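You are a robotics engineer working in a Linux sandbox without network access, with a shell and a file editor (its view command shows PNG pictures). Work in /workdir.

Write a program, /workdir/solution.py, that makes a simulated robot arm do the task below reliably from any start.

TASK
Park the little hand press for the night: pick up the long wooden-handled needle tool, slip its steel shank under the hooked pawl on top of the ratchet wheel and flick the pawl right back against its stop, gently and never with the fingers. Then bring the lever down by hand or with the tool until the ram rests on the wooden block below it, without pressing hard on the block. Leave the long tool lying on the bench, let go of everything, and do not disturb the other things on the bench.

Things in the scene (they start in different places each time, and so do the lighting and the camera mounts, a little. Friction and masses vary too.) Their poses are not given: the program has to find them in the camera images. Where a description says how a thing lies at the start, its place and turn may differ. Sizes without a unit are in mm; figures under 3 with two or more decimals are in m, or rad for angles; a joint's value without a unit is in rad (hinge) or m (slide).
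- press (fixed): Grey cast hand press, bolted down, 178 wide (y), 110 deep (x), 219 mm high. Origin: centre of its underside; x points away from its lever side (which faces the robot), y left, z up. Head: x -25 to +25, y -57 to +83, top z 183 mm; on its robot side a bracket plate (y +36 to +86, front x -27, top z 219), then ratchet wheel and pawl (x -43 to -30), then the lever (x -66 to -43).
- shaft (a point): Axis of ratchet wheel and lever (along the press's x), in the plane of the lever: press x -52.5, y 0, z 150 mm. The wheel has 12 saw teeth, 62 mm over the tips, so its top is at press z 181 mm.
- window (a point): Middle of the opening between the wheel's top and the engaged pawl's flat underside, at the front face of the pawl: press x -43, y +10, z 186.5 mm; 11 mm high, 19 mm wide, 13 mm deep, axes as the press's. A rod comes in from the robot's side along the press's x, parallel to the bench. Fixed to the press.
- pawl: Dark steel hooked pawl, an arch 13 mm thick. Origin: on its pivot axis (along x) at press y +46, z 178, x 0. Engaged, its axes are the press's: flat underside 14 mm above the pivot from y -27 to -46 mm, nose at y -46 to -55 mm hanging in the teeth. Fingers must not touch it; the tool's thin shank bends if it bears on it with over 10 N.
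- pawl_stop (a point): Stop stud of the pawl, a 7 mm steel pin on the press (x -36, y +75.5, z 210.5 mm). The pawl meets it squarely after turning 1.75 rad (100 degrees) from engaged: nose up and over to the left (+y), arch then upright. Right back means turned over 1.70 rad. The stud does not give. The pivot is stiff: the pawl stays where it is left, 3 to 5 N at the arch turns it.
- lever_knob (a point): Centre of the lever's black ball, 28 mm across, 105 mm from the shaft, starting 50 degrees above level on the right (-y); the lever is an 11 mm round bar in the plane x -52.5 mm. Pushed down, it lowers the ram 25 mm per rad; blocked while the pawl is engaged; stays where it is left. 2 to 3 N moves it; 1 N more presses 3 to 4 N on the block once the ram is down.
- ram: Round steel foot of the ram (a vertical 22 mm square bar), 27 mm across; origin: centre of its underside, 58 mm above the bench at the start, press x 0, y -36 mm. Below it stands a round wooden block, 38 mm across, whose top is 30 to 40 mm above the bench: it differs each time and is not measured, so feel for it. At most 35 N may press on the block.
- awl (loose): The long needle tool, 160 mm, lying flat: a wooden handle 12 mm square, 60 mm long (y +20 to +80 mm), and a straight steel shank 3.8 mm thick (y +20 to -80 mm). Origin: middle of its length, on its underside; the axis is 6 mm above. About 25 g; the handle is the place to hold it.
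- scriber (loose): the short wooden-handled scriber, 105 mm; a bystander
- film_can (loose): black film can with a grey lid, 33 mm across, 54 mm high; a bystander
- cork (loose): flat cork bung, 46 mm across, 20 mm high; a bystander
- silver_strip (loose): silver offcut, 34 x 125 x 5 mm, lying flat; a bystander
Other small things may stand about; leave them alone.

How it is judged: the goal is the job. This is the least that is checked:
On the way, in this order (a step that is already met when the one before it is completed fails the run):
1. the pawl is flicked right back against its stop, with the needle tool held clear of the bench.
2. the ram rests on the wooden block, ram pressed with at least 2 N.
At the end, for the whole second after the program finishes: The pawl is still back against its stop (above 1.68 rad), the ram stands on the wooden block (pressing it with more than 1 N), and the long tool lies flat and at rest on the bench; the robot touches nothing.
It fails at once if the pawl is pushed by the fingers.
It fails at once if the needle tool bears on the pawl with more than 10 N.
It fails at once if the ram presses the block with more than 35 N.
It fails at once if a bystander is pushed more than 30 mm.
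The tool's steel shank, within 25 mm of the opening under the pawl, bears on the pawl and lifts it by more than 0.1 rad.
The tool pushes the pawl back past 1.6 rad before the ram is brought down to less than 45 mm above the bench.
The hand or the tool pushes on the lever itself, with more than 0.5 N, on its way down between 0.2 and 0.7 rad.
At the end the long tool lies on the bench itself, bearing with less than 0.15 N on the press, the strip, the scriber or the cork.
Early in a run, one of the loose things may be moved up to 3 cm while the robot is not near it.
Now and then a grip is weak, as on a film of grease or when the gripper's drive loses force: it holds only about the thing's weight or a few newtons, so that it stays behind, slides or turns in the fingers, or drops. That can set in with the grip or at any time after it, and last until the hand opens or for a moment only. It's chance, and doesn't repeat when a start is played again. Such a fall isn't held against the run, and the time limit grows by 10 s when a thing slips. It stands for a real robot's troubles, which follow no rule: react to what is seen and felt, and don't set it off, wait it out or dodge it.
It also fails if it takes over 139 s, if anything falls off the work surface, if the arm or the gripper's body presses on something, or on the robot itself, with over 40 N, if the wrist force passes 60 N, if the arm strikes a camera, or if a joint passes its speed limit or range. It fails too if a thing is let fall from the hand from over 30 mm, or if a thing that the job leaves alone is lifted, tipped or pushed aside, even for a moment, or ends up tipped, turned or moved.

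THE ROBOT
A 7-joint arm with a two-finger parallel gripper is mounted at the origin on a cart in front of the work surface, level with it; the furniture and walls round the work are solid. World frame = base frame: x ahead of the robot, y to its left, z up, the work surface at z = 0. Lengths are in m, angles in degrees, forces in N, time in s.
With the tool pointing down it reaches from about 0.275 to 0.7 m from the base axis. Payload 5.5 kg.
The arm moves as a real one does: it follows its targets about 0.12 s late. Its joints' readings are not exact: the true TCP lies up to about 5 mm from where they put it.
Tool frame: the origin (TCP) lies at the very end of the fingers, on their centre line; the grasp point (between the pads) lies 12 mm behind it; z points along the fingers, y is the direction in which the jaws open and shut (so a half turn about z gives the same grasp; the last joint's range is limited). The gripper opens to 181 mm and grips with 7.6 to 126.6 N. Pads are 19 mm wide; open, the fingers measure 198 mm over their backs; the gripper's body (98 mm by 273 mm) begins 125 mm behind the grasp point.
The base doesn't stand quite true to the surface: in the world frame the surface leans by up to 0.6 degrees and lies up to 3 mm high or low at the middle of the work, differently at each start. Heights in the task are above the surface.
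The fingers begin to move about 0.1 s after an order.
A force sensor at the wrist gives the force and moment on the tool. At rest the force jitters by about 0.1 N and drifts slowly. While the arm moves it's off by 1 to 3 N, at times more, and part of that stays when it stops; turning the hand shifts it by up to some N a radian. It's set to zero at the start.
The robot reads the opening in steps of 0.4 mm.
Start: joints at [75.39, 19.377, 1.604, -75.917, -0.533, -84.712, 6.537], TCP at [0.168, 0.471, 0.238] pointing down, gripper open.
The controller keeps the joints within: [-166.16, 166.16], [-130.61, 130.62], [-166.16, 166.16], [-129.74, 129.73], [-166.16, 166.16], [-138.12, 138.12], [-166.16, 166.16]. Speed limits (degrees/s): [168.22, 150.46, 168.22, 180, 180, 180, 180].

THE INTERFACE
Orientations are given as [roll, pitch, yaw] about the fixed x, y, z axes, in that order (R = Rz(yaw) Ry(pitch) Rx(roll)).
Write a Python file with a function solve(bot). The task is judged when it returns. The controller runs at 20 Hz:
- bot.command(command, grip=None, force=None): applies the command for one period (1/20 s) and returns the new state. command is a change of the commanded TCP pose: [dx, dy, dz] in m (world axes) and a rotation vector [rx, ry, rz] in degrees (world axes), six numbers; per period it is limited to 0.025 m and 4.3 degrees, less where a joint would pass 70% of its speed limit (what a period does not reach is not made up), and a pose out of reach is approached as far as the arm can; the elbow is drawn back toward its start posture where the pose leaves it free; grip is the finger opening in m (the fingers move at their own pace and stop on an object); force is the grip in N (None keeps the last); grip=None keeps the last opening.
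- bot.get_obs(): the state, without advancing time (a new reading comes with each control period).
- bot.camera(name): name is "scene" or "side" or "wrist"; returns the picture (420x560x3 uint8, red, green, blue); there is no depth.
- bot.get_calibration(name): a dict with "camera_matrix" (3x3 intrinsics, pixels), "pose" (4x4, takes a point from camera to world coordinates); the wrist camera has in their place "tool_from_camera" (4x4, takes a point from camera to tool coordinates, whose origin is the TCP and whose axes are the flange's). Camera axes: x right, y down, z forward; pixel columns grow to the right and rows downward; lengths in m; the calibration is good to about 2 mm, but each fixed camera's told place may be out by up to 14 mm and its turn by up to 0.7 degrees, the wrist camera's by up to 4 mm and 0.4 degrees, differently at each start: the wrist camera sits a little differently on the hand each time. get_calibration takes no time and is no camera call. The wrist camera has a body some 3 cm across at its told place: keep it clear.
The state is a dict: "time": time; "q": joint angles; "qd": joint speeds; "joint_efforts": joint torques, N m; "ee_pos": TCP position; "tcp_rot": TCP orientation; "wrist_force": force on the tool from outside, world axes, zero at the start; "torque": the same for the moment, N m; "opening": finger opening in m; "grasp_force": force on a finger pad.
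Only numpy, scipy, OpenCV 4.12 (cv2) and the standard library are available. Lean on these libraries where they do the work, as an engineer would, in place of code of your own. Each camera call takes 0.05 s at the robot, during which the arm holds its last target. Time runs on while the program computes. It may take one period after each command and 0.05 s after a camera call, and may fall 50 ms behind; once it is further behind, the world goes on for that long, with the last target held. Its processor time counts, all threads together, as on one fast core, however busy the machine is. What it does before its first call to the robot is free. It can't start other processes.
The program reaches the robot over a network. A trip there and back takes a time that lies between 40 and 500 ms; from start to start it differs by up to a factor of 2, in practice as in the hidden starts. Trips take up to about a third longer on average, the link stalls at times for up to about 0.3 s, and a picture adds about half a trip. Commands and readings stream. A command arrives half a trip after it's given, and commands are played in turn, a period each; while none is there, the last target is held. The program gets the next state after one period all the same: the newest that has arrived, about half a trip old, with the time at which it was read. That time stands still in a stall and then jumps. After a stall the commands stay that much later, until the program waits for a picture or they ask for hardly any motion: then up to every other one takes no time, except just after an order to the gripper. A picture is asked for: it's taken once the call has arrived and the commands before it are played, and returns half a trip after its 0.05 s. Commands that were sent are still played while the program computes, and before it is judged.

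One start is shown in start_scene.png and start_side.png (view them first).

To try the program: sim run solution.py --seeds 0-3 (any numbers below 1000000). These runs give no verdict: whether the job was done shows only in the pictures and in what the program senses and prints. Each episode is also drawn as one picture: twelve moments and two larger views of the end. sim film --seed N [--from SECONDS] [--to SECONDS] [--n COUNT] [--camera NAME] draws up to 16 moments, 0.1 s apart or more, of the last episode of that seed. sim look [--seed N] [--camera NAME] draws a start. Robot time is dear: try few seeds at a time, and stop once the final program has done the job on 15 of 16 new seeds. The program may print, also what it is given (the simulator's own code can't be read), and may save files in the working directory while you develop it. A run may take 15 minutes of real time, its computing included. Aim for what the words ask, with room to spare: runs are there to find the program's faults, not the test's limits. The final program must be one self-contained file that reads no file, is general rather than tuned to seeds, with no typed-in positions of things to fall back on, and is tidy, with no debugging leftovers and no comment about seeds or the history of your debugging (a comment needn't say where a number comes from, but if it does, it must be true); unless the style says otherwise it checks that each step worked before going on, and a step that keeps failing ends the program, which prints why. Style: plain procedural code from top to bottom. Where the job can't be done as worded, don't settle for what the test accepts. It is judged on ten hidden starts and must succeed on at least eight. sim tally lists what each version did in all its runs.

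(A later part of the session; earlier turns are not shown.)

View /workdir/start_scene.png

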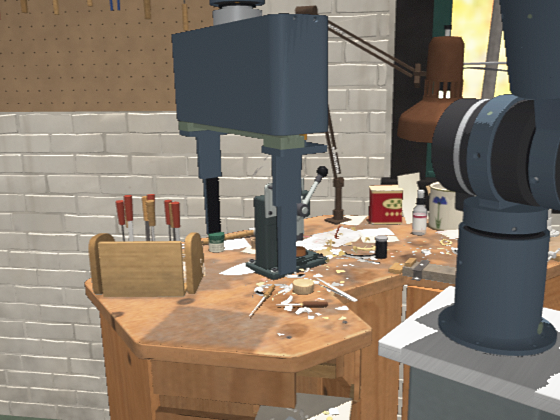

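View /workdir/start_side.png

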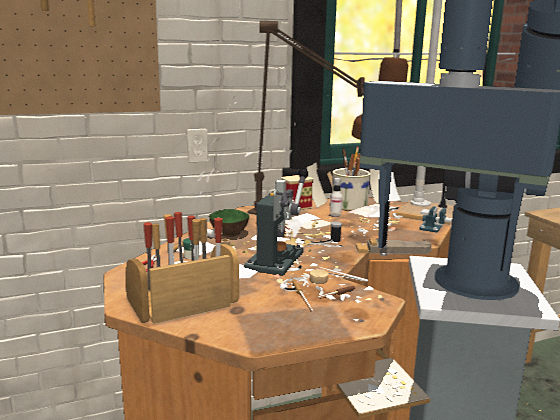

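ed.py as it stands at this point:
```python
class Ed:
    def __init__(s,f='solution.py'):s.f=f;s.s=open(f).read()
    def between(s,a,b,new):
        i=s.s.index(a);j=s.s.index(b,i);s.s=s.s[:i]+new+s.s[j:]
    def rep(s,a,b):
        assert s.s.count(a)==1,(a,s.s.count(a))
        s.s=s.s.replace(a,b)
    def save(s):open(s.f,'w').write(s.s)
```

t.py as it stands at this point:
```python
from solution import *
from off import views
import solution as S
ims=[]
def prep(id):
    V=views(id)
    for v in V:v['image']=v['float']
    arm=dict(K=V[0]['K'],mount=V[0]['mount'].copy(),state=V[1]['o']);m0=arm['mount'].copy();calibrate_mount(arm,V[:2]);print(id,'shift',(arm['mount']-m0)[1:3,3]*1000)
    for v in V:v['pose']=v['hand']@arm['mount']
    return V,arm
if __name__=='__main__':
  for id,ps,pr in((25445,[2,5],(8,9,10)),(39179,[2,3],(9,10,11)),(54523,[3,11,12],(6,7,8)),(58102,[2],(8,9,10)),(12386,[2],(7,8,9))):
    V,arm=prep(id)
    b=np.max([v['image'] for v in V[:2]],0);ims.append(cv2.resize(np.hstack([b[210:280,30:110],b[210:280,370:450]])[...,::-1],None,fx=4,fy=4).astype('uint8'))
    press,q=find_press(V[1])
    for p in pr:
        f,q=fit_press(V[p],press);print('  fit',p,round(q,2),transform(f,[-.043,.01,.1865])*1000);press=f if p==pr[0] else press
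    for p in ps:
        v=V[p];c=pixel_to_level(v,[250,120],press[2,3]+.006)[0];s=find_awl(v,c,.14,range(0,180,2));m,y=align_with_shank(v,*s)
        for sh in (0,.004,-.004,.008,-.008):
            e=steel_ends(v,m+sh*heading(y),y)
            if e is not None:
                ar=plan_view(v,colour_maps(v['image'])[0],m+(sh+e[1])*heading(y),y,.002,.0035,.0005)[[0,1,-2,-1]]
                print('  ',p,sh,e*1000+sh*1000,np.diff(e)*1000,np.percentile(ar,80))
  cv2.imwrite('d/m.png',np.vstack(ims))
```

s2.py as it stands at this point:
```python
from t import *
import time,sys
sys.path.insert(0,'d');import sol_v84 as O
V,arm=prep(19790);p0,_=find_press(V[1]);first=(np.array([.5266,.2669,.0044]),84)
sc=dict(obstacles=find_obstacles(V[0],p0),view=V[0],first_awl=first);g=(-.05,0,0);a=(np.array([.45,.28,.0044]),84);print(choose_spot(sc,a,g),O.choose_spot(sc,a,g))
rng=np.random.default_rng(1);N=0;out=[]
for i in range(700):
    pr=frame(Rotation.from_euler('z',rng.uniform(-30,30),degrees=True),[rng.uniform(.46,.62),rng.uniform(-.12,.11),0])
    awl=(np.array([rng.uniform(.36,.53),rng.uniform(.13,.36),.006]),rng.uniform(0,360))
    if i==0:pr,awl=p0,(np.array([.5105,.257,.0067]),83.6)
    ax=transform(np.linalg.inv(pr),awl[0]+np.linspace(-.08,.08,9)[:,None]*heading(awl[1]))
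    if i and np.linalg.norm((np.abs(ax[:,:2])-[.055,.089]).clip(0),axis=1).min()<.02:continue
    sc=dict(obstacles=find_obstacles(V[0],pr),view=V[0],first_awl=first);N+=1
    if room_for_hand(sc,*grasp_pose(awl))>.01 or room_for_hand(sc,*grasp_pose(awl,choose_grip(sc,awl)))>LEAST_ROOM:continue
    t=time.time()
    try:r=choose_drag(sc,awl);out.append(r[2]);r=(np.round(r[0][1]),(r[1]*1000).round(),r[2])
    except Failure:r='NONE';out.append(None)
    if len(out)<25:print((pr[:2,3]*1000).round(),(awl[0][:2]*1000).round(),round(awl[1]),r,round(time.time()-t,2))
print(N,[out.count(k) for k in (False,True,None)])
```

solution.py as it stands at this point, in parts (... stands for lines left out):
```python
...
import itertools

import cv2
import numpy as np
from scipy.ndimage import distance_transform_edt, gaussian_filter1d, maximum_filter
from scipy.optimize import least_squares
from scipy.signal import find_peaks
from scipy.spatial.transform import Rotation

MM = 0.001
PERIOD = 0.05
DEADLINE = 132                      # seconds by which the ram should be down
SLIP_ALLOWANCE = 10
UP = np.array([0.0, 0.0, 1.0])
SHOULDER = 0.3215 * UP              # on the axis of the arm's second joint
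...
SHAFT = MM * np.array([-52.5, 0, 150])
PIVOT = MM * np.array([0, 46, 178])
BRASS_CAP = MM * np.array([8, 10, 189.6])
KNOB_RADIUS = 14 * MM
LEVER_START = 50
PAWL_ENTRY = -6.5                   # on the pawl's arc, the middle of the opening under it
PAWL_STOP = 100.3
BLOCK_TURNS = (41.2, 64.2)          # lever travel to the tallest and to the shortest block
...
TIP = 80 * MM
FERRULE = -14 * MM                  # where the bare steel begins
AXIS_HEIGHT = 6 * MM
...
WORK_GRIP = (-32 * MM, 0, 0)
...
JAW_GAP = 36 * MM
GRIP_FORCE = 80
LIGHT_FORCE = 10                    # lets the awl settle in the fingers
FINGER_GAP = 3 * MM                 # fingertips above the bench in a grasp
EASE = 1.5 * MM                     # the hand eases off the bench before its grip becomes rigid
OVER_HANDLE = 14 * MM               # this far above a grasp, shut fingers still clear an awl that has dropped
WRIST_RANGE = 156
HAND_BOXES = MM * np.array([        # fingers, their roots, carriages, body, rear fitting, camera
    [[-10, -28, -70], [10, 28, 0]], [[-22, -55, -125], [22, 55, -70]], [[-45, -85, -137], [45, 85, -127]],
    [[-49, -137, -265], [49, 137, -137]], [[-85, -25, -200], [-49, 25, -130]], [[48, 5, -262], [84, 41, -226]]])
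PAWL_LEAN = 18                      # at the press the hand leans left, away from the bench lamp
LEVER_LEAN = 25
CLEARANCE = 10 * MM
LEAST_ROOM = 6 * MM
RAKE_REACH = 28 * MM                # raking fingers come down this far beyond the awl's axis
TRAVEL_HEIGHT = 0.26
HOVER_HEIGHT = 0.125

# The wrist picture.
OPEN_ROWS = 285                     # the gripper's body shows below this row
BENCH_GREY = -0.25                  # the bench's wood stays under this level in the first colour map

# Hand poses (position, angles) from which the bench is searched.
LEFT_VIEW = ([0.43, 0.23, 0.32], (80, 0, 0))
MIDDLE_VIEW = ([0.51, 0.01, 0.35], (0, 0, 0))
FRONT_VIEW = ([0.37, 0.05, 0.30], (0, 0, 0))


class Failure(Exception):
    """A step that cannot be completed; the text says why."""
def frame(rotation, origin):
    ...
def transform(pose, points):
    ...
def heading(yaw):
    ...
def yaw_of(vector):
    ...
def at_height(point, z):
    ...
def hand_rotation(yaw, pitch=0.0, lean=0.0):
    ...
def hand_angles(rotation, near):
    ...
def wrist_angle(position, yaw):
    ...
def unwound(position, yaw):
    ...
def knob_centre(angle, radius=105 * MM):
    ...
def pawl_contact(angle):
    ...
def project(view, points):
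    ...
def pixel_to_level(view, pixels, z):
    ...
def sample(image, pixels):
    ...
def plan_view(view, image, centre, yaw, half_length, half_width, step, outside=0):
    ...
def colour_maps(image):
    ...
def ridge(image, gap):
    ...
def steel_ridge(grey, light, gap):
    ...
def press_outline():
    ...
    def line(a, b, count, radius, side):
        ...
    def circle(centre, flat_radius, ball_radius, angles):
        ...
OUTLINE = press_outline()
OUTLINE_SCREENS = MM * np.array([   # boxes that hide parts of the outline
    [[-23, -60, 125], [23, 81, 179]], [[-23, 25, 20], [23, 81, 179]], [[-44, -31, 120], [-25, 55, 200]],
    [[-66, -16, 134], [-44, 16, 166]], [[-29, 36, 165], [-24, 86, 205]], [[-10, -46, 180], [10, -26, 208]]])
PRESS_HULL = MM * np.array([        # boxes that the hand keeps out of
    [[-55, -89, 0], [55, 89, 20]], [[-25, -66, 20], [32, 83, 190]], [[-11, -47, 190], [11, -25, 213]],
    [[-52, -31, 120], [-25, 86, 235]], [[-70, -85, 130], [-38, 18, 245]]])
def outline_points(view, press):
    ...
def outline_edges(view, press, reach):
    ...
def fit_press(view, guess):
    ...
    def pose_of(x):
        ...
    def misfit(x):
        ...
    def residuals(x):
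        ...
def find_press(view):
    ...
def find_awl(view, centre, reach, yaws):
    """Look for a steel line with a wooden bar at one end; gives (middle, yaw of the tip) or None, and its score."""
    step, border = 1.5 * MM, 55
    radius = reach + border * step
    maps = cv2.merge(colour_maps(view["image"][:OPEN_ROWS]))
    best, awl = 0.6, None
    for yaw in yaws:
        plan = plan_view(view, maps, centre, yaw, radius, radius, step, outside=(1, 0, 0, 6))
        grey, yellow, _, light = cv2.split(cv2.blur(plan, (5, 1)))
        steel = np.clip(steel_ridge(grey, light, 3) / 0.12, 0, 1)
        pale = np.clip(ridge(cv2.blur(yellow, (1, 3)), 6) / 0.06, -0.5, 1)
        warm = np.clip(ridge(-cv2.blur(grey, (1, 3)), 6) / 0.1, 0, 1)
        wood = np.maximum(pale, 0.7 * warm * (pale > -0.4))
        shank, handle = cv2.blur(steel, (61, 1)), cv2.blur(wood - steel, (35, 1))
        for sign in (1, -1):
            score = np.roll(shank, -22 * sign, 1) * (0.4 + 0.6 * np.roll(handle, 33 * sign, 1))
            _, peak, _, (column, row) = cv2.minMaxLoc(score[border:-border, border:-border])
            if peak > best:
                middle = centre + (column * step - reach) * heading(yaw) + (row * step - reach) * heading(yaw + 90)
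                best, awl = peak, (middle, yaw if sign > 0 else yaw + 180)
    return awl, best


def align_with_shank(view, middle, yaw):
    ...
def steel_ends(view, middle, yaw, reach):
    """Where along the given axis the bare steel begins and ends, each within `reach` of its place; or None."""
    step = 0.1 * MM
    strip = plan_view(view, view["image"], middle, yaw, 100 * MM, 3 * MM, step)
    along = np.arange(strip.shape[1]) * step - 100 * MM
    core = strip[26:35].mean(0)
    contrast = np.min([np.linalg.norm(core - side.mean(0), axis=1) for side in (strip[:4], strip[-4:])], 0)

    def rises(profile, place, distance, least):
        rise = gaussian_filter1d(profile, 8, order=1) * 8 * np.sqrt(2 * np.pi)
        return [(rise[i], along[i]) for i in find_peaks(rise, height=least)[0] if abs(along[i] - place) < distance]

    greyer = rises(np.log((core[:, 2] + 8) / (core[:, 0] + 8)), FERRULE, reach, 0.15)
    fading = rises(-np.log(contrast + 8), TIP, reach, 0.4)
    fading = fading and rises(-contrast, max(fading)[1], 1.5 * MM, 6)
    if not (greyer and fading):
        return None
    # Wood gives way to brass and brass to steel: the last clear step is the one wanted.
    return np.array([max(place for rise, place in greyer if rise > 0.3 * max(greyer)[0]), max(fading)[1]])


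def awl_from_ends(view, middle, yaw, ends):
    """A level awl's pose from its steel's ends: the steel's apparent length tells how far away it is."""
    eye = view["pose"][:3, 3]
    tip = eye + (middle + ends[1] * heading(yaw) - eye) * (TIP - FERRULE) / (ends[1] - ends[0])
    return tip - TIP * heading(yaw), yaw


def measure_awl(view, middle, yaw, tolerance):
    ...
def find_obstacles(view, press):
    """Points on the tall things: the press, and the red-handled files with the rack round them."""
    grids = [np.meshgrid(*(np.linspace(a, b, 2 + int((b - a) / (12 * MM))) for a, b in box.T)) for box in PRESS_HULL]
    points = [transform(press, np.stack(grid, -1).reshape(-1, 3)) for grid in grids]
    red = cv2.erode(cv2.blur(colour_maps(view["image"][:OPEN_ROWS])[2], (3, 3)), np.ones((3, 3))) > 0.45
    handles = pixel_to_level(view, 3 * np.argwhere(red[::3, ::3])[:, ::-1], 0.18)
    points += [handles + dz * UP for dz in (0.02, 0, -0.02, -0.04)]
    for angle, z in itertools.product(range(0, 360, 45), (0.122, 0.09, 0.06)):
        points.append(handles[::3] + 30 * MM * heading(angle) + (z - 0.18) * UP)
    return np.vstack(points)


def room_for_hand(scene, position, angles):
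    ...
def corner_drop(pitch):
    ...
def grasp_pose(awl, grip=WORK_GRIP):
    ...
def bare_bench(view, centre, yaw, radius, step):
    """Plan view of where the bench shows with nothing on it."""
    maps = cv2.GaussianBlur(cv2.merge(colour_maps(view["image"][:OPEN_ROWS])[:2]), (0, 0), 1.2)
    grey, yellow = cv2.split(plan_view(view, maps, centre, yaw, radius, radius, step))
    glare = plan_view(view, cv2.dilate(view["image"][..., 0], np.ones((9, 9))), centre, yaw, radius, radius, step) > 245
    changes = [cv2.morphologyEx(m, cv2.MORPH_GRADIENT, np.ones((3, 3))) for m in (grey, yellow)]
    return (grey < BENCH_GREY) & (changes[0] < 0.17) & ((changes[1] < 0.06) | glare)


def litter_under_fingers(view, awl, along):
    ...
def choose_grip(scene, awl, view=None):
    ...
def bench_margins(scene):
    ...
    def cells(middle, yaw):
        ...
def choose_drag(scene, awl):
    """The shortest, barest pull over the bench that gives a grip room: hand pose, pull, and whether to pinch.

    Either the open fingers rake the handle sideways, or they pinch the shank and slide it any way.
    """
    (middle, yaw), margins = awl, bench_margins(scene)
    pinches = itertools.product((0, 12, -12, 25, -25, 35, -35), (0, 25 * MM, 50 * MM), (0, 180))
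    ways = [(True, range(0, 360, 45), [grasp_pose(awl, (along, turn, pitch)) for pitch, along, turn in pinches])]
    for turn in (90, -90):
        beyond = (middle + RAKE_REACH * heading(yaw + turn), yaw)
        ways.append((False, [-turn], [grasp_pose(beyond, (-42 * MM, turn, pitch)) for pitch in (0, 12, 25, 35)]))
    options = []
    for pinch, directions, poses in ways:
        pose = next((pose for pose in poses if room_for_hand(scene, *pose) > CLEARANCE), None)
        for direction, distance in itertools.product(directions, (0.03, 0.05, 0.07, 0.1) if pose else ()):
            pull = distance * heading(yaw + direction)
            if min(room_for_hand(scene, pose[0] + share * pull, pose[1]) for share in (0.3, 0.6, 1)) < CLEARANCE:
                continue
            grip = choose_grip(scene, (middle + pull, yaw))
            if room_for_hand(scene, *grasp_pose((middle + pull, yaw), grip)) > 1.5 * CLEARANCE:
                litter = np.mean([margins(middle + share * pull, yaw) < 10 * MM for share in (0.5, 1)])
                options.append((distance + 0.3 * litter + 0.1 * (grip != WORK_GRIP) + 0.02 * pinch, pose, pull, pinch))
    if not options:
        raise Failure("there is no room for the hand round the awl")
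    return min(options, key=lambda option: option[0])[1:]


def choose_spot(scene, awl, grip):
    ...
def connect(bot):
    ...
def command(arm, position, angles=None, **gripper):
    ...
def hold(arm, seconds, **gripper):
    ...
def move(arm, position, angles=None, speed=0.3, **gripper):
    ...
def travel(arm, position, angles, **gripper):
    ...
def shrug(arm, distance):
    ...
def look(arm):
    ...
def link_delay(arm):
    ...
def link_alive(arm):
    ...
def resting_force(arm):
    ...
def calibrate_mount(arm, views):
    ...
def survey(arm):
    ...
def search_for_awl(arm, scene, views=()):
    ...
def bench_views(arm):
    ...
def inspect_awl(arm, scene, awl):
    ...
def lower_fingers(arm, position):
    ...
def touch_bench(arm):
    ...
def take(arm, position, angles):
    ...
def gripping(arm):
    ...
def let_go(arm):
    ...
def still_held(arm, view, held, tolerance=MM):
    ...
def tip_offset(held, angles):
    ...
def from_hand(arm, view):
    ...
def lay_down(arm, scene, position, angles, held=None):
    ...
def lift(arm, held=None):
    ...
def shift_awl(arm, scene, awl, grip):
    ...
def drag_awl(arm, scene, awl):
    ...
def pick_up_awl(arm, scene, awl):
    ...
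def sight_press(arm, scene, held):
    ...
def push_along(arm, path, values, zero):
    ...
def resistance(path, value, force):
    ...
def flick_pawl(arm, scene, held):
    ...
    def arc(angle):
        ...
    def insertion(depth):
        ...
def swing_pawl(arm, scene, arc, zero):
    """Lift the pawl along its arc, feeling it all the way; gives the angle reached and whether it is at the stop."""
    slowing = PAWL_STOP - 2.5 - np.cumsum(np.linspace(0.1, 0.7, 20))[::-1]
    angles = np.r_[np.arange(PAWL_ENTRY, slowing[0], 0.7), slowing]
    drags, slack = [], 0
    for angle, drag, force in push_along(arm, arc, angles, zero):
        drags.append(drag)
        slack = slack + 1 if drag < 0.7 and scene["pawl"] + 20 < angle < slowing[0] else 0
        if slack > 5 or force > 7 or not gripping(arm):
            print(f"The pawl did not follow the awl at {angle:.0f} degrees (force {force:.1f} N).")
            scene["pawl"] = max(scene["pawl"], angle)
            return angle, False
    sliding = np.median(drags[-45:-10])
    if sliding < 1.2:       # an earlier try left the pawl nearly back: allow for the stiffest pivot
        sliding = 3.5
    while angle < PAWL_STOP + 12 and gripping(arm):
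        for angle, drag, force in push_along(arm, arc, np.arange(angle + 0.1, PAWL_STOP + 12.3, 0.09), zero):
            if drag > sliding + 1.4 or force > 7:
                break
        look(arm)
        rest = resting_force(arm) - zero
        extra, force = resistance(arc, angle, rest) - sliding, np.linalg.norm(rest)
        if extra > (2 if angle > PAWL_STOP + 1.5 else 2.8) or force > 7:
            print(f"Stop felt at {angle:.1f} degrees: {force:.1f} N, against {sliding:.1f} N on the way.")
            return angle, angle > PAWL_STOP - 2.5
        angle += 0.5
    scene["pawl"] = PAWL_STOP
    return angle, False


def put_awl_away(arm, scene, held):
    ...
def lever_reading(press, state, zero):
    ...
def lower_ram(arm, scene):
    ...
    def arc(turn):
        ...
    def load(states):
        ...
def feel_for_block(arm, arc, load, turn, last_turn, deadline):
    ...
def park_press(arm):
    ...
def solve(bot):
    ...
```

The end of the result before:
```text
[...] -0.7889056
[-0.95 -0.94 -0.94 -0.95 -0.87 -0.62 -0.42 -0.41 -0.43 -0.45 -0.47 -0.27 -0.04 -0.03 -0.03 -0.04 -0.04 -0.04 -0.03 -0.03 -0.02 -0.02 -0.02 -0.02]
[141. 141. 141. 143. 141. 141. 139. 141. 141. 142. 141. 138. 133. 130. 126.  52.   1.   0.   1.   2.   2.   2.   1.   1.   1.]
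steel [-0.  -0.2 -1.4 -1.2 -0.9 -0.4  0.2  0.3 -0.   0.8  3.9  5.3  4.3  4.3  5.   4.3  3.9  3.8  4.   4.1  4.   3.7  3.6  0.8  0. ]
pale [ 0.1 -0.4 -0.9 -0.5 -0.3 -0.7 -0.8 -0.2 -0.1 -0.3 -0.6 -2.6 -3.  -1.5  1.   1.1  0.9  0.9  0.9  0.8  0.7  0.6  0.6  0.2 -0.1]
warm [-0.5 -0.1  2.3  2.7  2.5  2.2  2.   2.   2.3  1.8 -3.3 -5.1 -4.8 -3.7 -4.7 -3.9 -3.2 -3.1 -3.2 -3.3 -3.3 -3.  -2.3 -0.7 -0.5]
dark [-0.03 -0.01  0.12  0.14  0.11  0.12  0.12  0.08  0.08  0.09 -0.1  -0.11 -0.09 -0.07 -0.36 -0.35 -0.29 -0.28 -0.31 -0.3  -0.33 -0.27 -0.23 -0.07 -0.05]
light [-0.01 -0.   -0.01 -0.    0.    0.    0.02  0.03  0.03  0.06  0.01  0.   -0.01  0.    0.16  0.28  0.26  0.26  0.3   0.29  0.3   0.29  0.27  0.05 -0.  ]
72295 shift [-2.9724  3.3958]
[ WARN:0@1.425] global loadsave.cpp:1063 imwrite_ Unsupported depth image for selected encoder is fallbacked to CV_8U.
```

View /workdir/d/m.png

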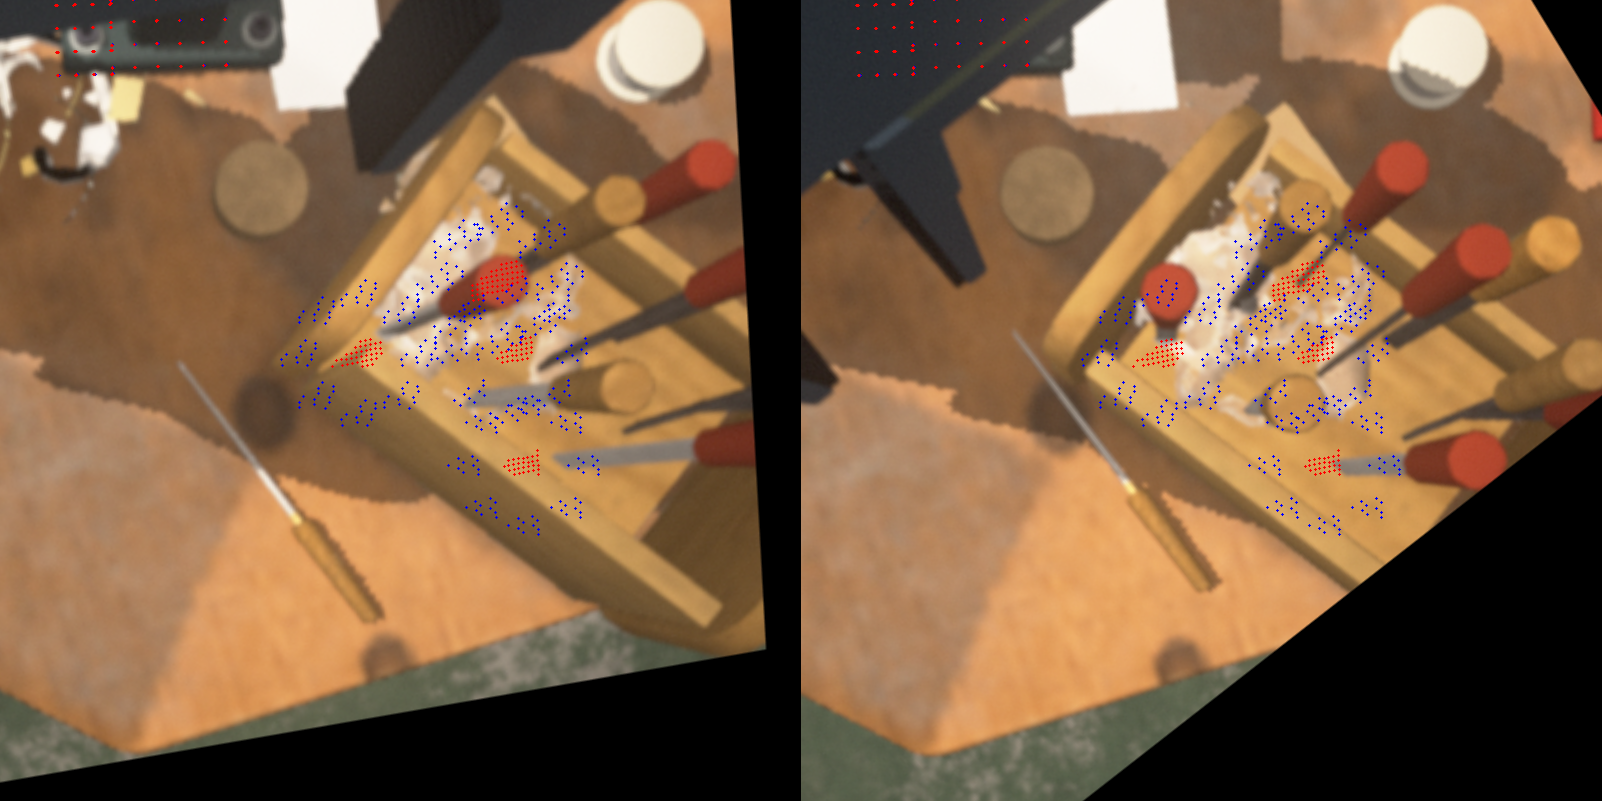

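```bash
cd /workdir && cp solution.py d/sol_v100.py && cat > e11.py <<'E'
from ed import Ed
e=Ed()
e.rep('''        wood = np.maximum(pale, 0.7 * warm * (pale > -0.4))
''','''        glare = light - ridge(light, 6) > np.log(GLARE + 8)
        wood = np.maximum(pale, 0.7 * warm * ((pale > -0.4) | glare))
''')
e.rep('''
# Hand poses (position''','''GLARE = 245                         # red level at which the bench's colour washes out

# Hand poses (position''')
e.rep("centre, yaw, radius, radius, step) > 245","centre, yaw, radius, radius, step)")
e.rep("((changes[1] < 0.06) | glare)","((changes[1] < 0.06) | (red > GLARE))")
e.rep("    glare = plan_view(view, cv2.dilate","    red = plan_view(view, cv2.dilate")
e.between("    # Wood gives way to brass","def awl_from_ends",'''    # The brass ferrule and shadows make steps of their own: the one wanted lies a shank's length behind the tip.
    tip = max(fading)[1]
    steps = [place for rise, place in greyer if rise > 0.3 * max(greyer)[0]]
    return np.array([min(steps, key=lambda place: abs(tip - place - (TIP - FERRULE))), tip])


''')
e.between("    handles = pixel_to_level(view, 3 *","    return np.vstack(points)",'''    seen = pixel_to_level(view, 3 * np.argwhere(red[::3, ::3])[:, ::-1], 0.18)
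    cells = np.unique(np.rint(seen / (6 * MM)), axis=0)
    pairs = cells[KDTree(cells).query_pairs(20, output_type="ndarray")]
    between = np.linspace(pairs[:, 0], pairs[:, 1], 9).reshape(-1, 3)       # plain-handled files stand there
    handles = np.unique(np.rint(np.r_[cells, between] / 2), axis=0) * 12 * MM
    points += [np.r_[seen, handles] + dz * UP for dz in (0.02, 0, -0.02, -0.04)]
    for angle, z in itertools.product(range(0, 360, 45), (0.122, 0.09, 0.06, 0.03)):
        points.append(handles + 27 * MM * heading(angle) + (z - 0.18) * UP)
''')
e.rep("from scipy.spatial.transform","from scipy.spatial import KDTree\nfrom scipy.spatial.transform")
e.rep("while angle < PAWL_STOP + 12 and","while angle < PAWL_STOP + 18 and")
e.rep("PAWL_STOP + 12.3, 0.09","PAWL_STOP + 18.3, 0.1")
e.rep("np.linspace(0.1, 0.7, 20)","np.linspace(0.1, 0.9, 20)")
e.rep("slowing[0], 0.7)","slowing[0], 0.9)")
e.rep("(0, 25 * MM, 50 * MM), (0, 180))","(0, 25 * MM, 50 * MM, 66 * MM), (0, 180))")
e.save()
E
python3 e11.py; awk 'length>120' solution.py; python3 -m pyflakes solution.py; cat > s11.py <<'E'
from t import *
import glob,inspect,time,pickle,sys,io,contextlib
sys.path.insert(0,'d');import sol_v100 as O
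n=0
for f in sorted(glob.glob('d/r_*.pk')):
    id=int(f[4:-3])
    try:
        with contextlib.redirect_stdout(io.StringIO()):V,arm=prep(id)
    except Exception as e:print(id,e);continue
    press,q=find_press(V[1]);L=pickle.load(open(f,'rb'))['log']
    for i,v in enumerate(V):
        k=sum([o['fn'] for o in L if v['o']['time']-1.8<o['time']<=v['o']['time']],[]);out=[]
        if i<2 or (v['o']['opening']>.03 and .1<v['hand'][2,3]<.33):
            c=pixel_to_level(v,[260,140],press[2,3]+.006)[0]
            for M in (O,S):
                a,b=M.find_awl(v,c,.25 if v['hand'][2,3]>.25 else .1,np.arange(0,180,2));m=a and i>1 and M.measure_awl(v,*a,.005)
                out.append((round(b,2),a and tuple((a[0][:2]*1000).round().tolist()),m and tuple((m[0]*1000).round(1).tolist())))
        elif .009<v['o']['opening']<.0145 and v['hand'][2,3]<.03:
            for M in (O,S):
                m=M.measure_awl(from_hand(arm,v),np.array([.032,0,.003]),0,.0065);out.append(m and tuple((m[0]*1000).round(1).tolist()))
        n+=bool(out)
        if out and out[0]!=out[1]:print(id,i,out)
print(n)
V,arm=prep(72295);press,_=find_press(V[1]);ims=[]
for v in (V[0],V[2]):
    im=v['image'].copy();ob=find_obstacles(V[0],press)
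    pl=plan_view(v,im,np.array([.62,.24,.002]),0,.2,.2,.0005)
    for p in ob[np.argsort(ob[:,2])]:cv2.circle(pl,(int((p[0]-.42)/.0005),int((p[1]-.04)/.0005)),1,(255,0,0) if p[2]>.13 else (0,0,255),-1)
    ims.append(pl)
cv2.imwrite('d/m.png',np.hstack(ims)[...,::-1].astype('uint8'));print(len(ob))
sc=dict(obstacles=ob,view=V[0],first_awl=(np.array([.5559,.2841,.008]),232))
for a in (sc['first_awl'],(np.array([.5747,.2701,.0076]),232.9)):
  try:print(choose_grip(sc,a),choose_drag(sc,a))
  except Failure as e:print(e)
E
python3 s11.py; python3 s2.py | tail -1
```

View /workdir/d/m.png

```text
25984 2 [(0.6, None, None), (0.82, (529.0, 336.0), (525.3, 337.3, 3.9))]
25984 7 [None, (32.9, -0.2, 5.5)]
25984 8 [None, (32.8, -0.1, 4.3)]
25984 10 [None, (31.4, -0.2, 5.5)]
25984 12 [None, (31.7, -0.2, 5.3)]
25984 13 [None, (31.7, -0.2, 5.5)]
62451 2 [(0.78, (503.0, 348.0), (505.5, 347.6, 6.2)), (0.84, (502.0, 349.0), (505.5, 347.6, 6.2))]
331
72295 shift [-2.9724  3.3958]
5439
(-0.05, 180, 0) ((array([0.6038, 0.3   , 0.009 ]), (-38, 25, 0)), array([-0.0394,  0.0308,  0.    ]), False)
there is no room for the hand round the awl
643 [34, 30, 5]
```

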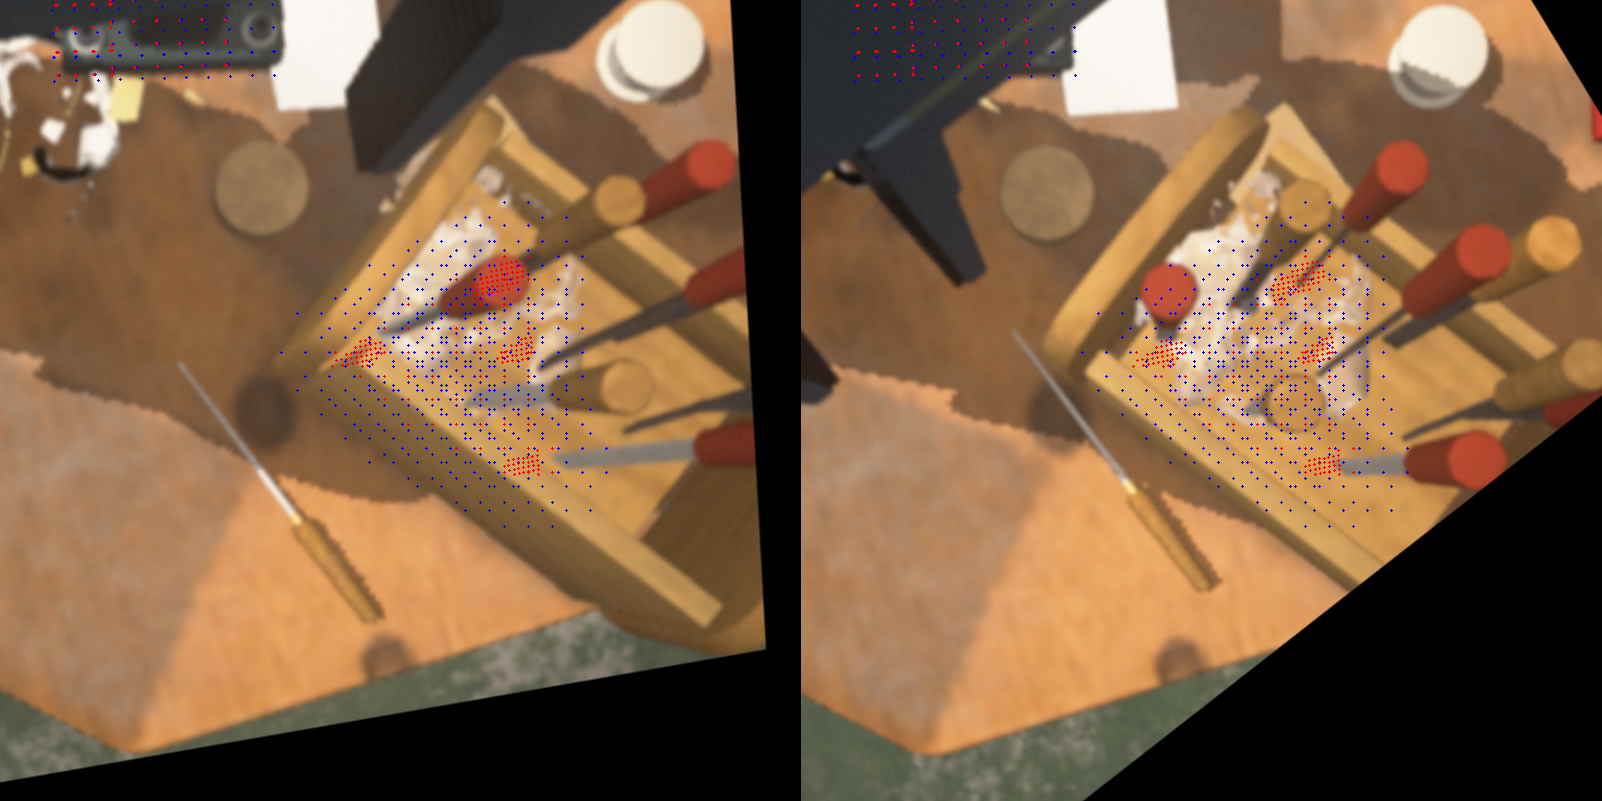

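```bash
cd /workdir && md5sum solution.py; sim run solution.py --seeds 800-803 | tee d/final5.txt | grep -v drawn
```

```text
e55dd0cac4c46c308397502b5cb940a3  solution.py
seed 800: ran (88.14 s, 0.99 s of it while the program computed)
  peaks (forces smoothed over 0.04 s; joint_speed as a share of its limit): {'wrist_N': 16.29, 'joint_speed': 0.45}
  printed:
    Stop felt at 103.4 degrees: 5.9 N, against 2.9 N on the way.
    Block felt after 54.5 degrees: 5.2 N more on the knob.
    The press is parked.
seed 801: ran (123.62 s, 1.12 s of it while the program computed)
  peaks (forces smoothed over 0.04 s; joint_speed as a share of its limit): {'wrist_N': 23.17, 'joint_speed': 0.5}
  printed:
    The pawl is not back yet; taking a fresh grip on the awl.
    Stop felt at 104.5 degrees: 5.7 N, against 2.6 N on the way.
    Block felt after 58.3 degrees: 5.8 N more on the knob.
    The press is parked.
seed 802: ran (117.24 s, 0.97 s of it while the program computed)
  peaks (forces smoothed over 0.04 s; joint_speed as a share of its limit): {'wrist_N': 27.44, 'joint_speed': 0.37}
  printed:
    Stop felt at 104.9 degrees: 5.7 N, against 2.5 N on the way.
    Block felt after 60.6 degrees: 3.8 N more on the knob.
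    The press is parked.
seed 803: ran (118.98 s, 1.42 s of it while the program computed)
  peaks (forces smoothed over 0.04 s; joint_speed as a share of its limit): {'wrist_N': 19.02, 'joint_speed': 0.42}
  printed:
    Stop felt at 104.9 degrees: 6.0 N, against 2.5 N on the way.
    Block felt after 56.6 degrees: 5.1 N more on the knob.
    The press is parked.
4 run
```

```bash
cd /workdir && sim run solution.py --seeds 804-807 | tee -a d/final5.txt | grep -v drawn
```

```text
seed 804: ran (122.65 s, 1.19 s of it while the program computed)
  peaks (forces smoothed over 0.04 s; joint_speed as a share of its limit): {'wrist_N': 20.31, 'joint_speed': 0.5}
  printed:
    Stop felt at 103.9 degrees: 6.1 N, against 2.8 N on the way.
    Block felt after 62.2 degrees: 4.7 N more on the knob.
    The press is parked.
seed 805: ran (129.72 s, 1.64 s of it while the program computed)
  peaks (forces smoothed over 0.04 s; joint_speed as a share of its limit): {'wrist_N': 15.51, 'joint_speed': 0.7}
  printed:
    Stop felt at 112.4 degrees: 6.1 N, against 2.7 N on the way.
    Block felt after 45.8 degrees: 5.9 N more on the knob.
    The press is parked.
seed 806: ran (118.09 s, 1.07 s of it while the program computed)
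  peaks (forces smoothed over 0.04 s; joint_speed as a share of its limit): {'wrist_N': 13.85, 'joint_speed': 0.43}
  printed:
    Stop felt at 104.9 degrees: 6.0 N, against 2.8 N on the way.
    Block felt after 57.0 degrees: 3.6 N more on the knob.
    The press is parked.
seed 807: ran (87.73 s, 1.02 s of it while the program computed)
  peaks (forces smoothed over 0.04 s; joint_speed as a share of its limit): {'wrist_N': 26.64, 'joint_speed': 0.46}
  printed:
    Stop felt at 104.3 degrees: 6.4 N, against 2.9 N on the way.
    Block felt after 49.4 degrees: 4.5 N more on the knob.
    The press is parked.
4 run
```

```bash
cd /workdir && python3 -c "
import pickle,numpy as np,glob
np.set_printoptions(suppress=True,linewidth=200,precision=1)
lim=np.array([168.22,150.46,168.22,180,180,180,180])
D=pickle.load(open('d/r_89586.pk','rb'));l=D['log']
for k,_,_ in D['pics']:print(round(l[k]['time'],1),(l[k]['cp']-l[k]['ee_pos'])*1000,np.round(l[k]['tcp_rot'],1))
for o in l:
  r=np.abs(o['qd'])/lim
  if r.max()>.58:print(round(o['time'],2),o['fn'][2:4],np.array(o['ee_pos'])*1000,np.array(o['q']),np.array(o['qd']))
for f in glob.glob('d/r_*.pk'):
  D=pickle.load(open(f,'rb'));l=D['log'];R=np.abs([o['qd'] for o in l])/lim;i,j=np.unravel_index(R.argmax(),R.shape)
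  print(f,round(R.max(),2),j+1,l[i]['fn'][2:4],np.sort([np.linalg.norm(l[k]['cp']-l[k]['ee_pos'])*1000 for k,_,_ in D['pics'] if k<len(l)])[-3:])
"
```

```text
2.8 [-0.2 -0.7  0.1] [-179.9    0.    80.1]
5.7 [-0.  -0.6 -0.7] [-180.    0.    0.]
10.3 [-0.4 -0.5 -0.9] [180.   -0.1  36. ]
22.4 [-0.3 -0.2 -0.7] [180.  -25.   36.9]
24.0 [-0.9 -0.6 -1.8] [180.  -25.1  36.9]
30.2 [ 0.4 -0.7  0.2] [179.9 -25.  -39.8]
36.8 [1.7 0.9 0.6] [179.3  -0.3 137.4]
41.5 [ 0.1 -0.2 -0.2] [179.1  -0.3 139.4]
43.1 [-0.3 -0.5 -1.1] [179.   -0.3 139.4]
48.5 [ 0.  -0.2  0.1] [161.1  -1.1  22.6]
52.0 [0.2 0.  0.2] [161.1  -1.1  22.6]
72.8 [ 0.   0.1 -0.5] [161.1  -1.2  22.6]
26.38 ['move', 'travel'] [507.5 300.4 261.8] [ 55.2  11.3 -16.4 -92.5  -4.2 -52.7  17.9] [ 37.2  -3.9 -18.2 -13.8 -42.    0.  106.3]
26.43 ['move', 'travel'] [506.4 294.6 262.6] [ 57.1  11.2 -17.3 -93.1  -6.4 -52.7  23.3] [ 37.9  -2.2 -18.1 -11.8 -42.2  -1.5 110.6]
26.48 ['move', 'travel'] [504.6 288.5 263.1] [ 59.   11.1 -18.2 -93.7  -8.4 -53.   28.9] [ 36.3  -0.2 -16.7  -9.1 -40.1 -10.7 110.8]
26.52 ['move', 'travel'] [502.2 281.7 263.4] [ 60.7  11.1 -19.  -94.  -10.4 -53.7  34.4] [ 33.4   0.  -15.1  -6.2 -36.7 -15.1 108.4]
26.57 ['move', 'travel'] [499.9 275.1 264.6] [ 62.3  11.1 -19.7 -94.3 -12.1 -54.5  39.8] [ 29.7   1.5 -13.5  -2.9 -32.8 -18.2 104.8]
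33.9 ['move', 'inspect_awl'] [437.4 210.3 127.3] [  62.6   14.   -15.7 -114.1  -21.3  -43.6   74.2] [ -33.2  -24.1   11.7  -16.2   19.2   24.2 -109.3]
33.94 ['move', 'inspect_awl'] [437.5 210.1 127.4] [  61.2   13.1  -15.2 -114.7  -20.4  -42.7   69.5] [ -36.3  -21.7   13.   -12.6   24.2   21.1 -115.2]
33.94 ['move', 'inspect_awl'] [437.5 210.1 127.4] [  61.2   13.1  -15.2 -114.7  -20.4  -42.7   69.5] [ -36.3  -21.7   13.   -12.6   24.2   21.1 -115.2]
33.98 ['move', 'inspect_awl'] [437.6 209.8 127.5] [  59.6   12.2  -14.6 -115.1  -19.3  -41.9   64.6] [ -39.   -19.    14.    -8.8   28.9   17.5 -119.6]
34.03 ['move', 'inspect_awl'] [437.8 209.5 127.6] [  57.6   11.4  -13.9 -115.5  -17.7  -41.1   58.5] [ -41.2  -15.9   15.    -4.5   33.6   12.7 -122.5]
34.08 ['move', 'inspect_awl'] [438.  209.1 127.7] [  55.5   10.7  -13.1 -115.6  -15.9  -40.6   52.3] [ -42.3  -12.7   15.6   -0.5   37.3    8.  -123.9]
34.23 ['move', 'inspect_awl'] [435.2 205.2 124.4] [  49.4    9.5  -10.8 -115.5  -10.2  -40.2   34.5] [ -43.1   -4.7   15.8    4.2   42.3   -0.1 -125.3]
34.27 ['move', 'inspect_awl'] [435.5 205.3 123.9] [  47.6    9.3  -10.2 -115.2   -8.4  -40.2   29.3] [ -43.1   -2.7   15.8    9.1   42.2   -3.5 -125.4]
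34.32 ['move', 'inspect_awl'] [436.1 205.3 123.9] [  45.5    9.2   -9.4 -114.7   -6.3  -40.6   23. ] [ -42.9   -0.6   16.    13.2   41.7  -11.2 -125.4]
34.37 ['move', 'inspect_awl'] [436.5 205.1 124.2] [  43.3    9.2   -8.6 -113.9   -4.3  -41.3   16.7] [ -42.8   -0.    16.1   15.5   40.6  -14.8 -125.5]
34.42 ['move', 'inspect_awl'] [437.2 205.2 125.3] [  41.2    9.2   -7.8 -113.1   -2.3  -42.1   10.4] [ -42.3    0.5   16.1   17.1   38.8  -18.1 -125. ]
34.48 ['move', 'inspect_awl'] [438.1 205.3 126.9] [  38.4    9.4   -6.7 -111.9    0.2  -43.4    2.1] [ -40.5    3.8   15.6   19.4   34.6  -21.9 -121.6]
34.53 ['move', 'inspect_awl'] [438.8 205.1 127.6] [  36.5    9.6   -5.9 -110.9    1.8  -44.6   -3.9] [ -38.4    6.7   15.3   20.5   30.6  -24.  -117. ]
34.58 ['move', 'inspect_awl'] [439.3 204.8 127.9] [  34.6   10.    -5.2 -109.9    3.2  -45.8   -9.6] [ -35.9    8.9   15.1   21.3   26.1  -25.6 -111.6]
34.59 ['move', 'inspect_awl'] [439.4 204.8 127.9] [  34.3   10.1   -5.1 -109.7    3.5  -46.   -10.6] [ -35.6    9.3   15.1   21.4   25.3  -25.7 -110.7]
34.62 ['move', 'inspect_awl'] [439.6 204.5 127.9] [  33.1   10.4   -4.6 -109.     4.2  -46.9  -14.2] [ -33.8   10.2   15.    21.5   22.2  -26.4 -106.9]
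d/r_54523.pk 0.54 7 ['command', 'move'] [1.1 1.1 1.3]
d/r_25131.pk 0.51 7 ['command', 'move'] [1.7 1.8 2.5]
d/r_61987.pk 0.55 7 ['move', 'travel'] [1.7 1.8 2.3]
d/r_9880.pk 0.46 7 ['move', 'travel'] [1.6 1.7 1.9]
d/r_25984.pk 0.42 7 ['move', 'travel'] [2.  2.  2.1]
d/r_79497.pk 0.47 7 ['move', 'travel'] [1.8 2.  2.3]
d/r_63942.pk 0.41 7 ['move', 'travel'] [1.7 1.7 2. ]
d/r_89586.pk 0.7 7 ['move', 'inspect_awl'] [1.2 2.  2.1]
d/r_98946.pk 0.42 7 ['move', 'travel'] [1.7 2.5 4.7]
d/r_34384.pk 0.57 7 ['move', 'travel'] [1.2 1.3 1.9]
d/r_42261.pk 0.42 7 ['move', 'travel'] [1.7 1.8 1.9]
d/r_33628.pk 0.44 7 ['move', 'travel'] [1.2 1.3 1.6]
d/r_39179.pk 0.42 7 ['move', 'travel'] [2.2 2.6 2.7]
d/r_98941.pk 0.44 7 ['move', 'travel'] [1.4 1.5 1.5]
d/r_12386.pk 0.45 7 ['command', 'move'] [1.7 1.8 2. ]
d/r_19790.pk 0.52 4 ['hold', 'look'] [1.8 1.9 2.5]
d/r_86845.pk 0.45 7 ['move', 'travel'] [1.3 1.4 2.1]
d/r_52117.pk 0.42 7 ['move', 'travel'] [1.8 1.8 4.7]
d/r_58102.pk 0.56 7 ['move', 'travel'] [1.9 2.2 2.4]
d/r_14331.pk 0.51 4 ['move', 'lower_ram'] [1.1 1.1 1.5]
d/r_79211.pk 0.52 7 ['move', 'travel'] [1.3 1.5 1.7]
d/r_25445.pk 0.57 7 ['move', 'travel'] [2.1 2.4 2.6]
d/r_6862.pk 0.53 7 ['move', 'travel'] [1.8 2.  2.1]
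d/r_23381.pk 0.49 7 ['move', 'travel'] [1.6 2.  2.6]
d/r_51564.pk 0.51 7 ['move', 'travel'] [1.2 1.6 2.1]
d/r_62451.pk 0.55 7 ['command', 'move'] [1.8 2.6 3.7]
d/r_274.pk 0.46 7 ['move', 'travel'] [1.3 1.5 1.7]
d/r_24959.pk 0.53 7 ['move', 'travel'] [1.4 1.7 1.7]
d/r_47293.pk 0.55 7 ['move', 'travel'] [1.4 1.9 2.1]
d/r_29127.pk 0.48 7 ['move', 'travel'] [1.1 1.6 1.9]
d/r_95729.pk 0.38 7 ['move', 'travel'] [1.4 1.5 1.7]
d/r_72295.pk 0.61 7 ['move', 'travel'] [0.7 1.2 2.5]
d/r_58824.pk 0.5 7 ['move', 'travel'] [1.9 2.1 2.7]
d/r_62679.pk 0.49 7 ['move', 'travel'] [1.5 1.5 1.9]
d/r_14502.pk 0.41 7 ['move', 'travel'] [1.7 1.8 2.3]
```

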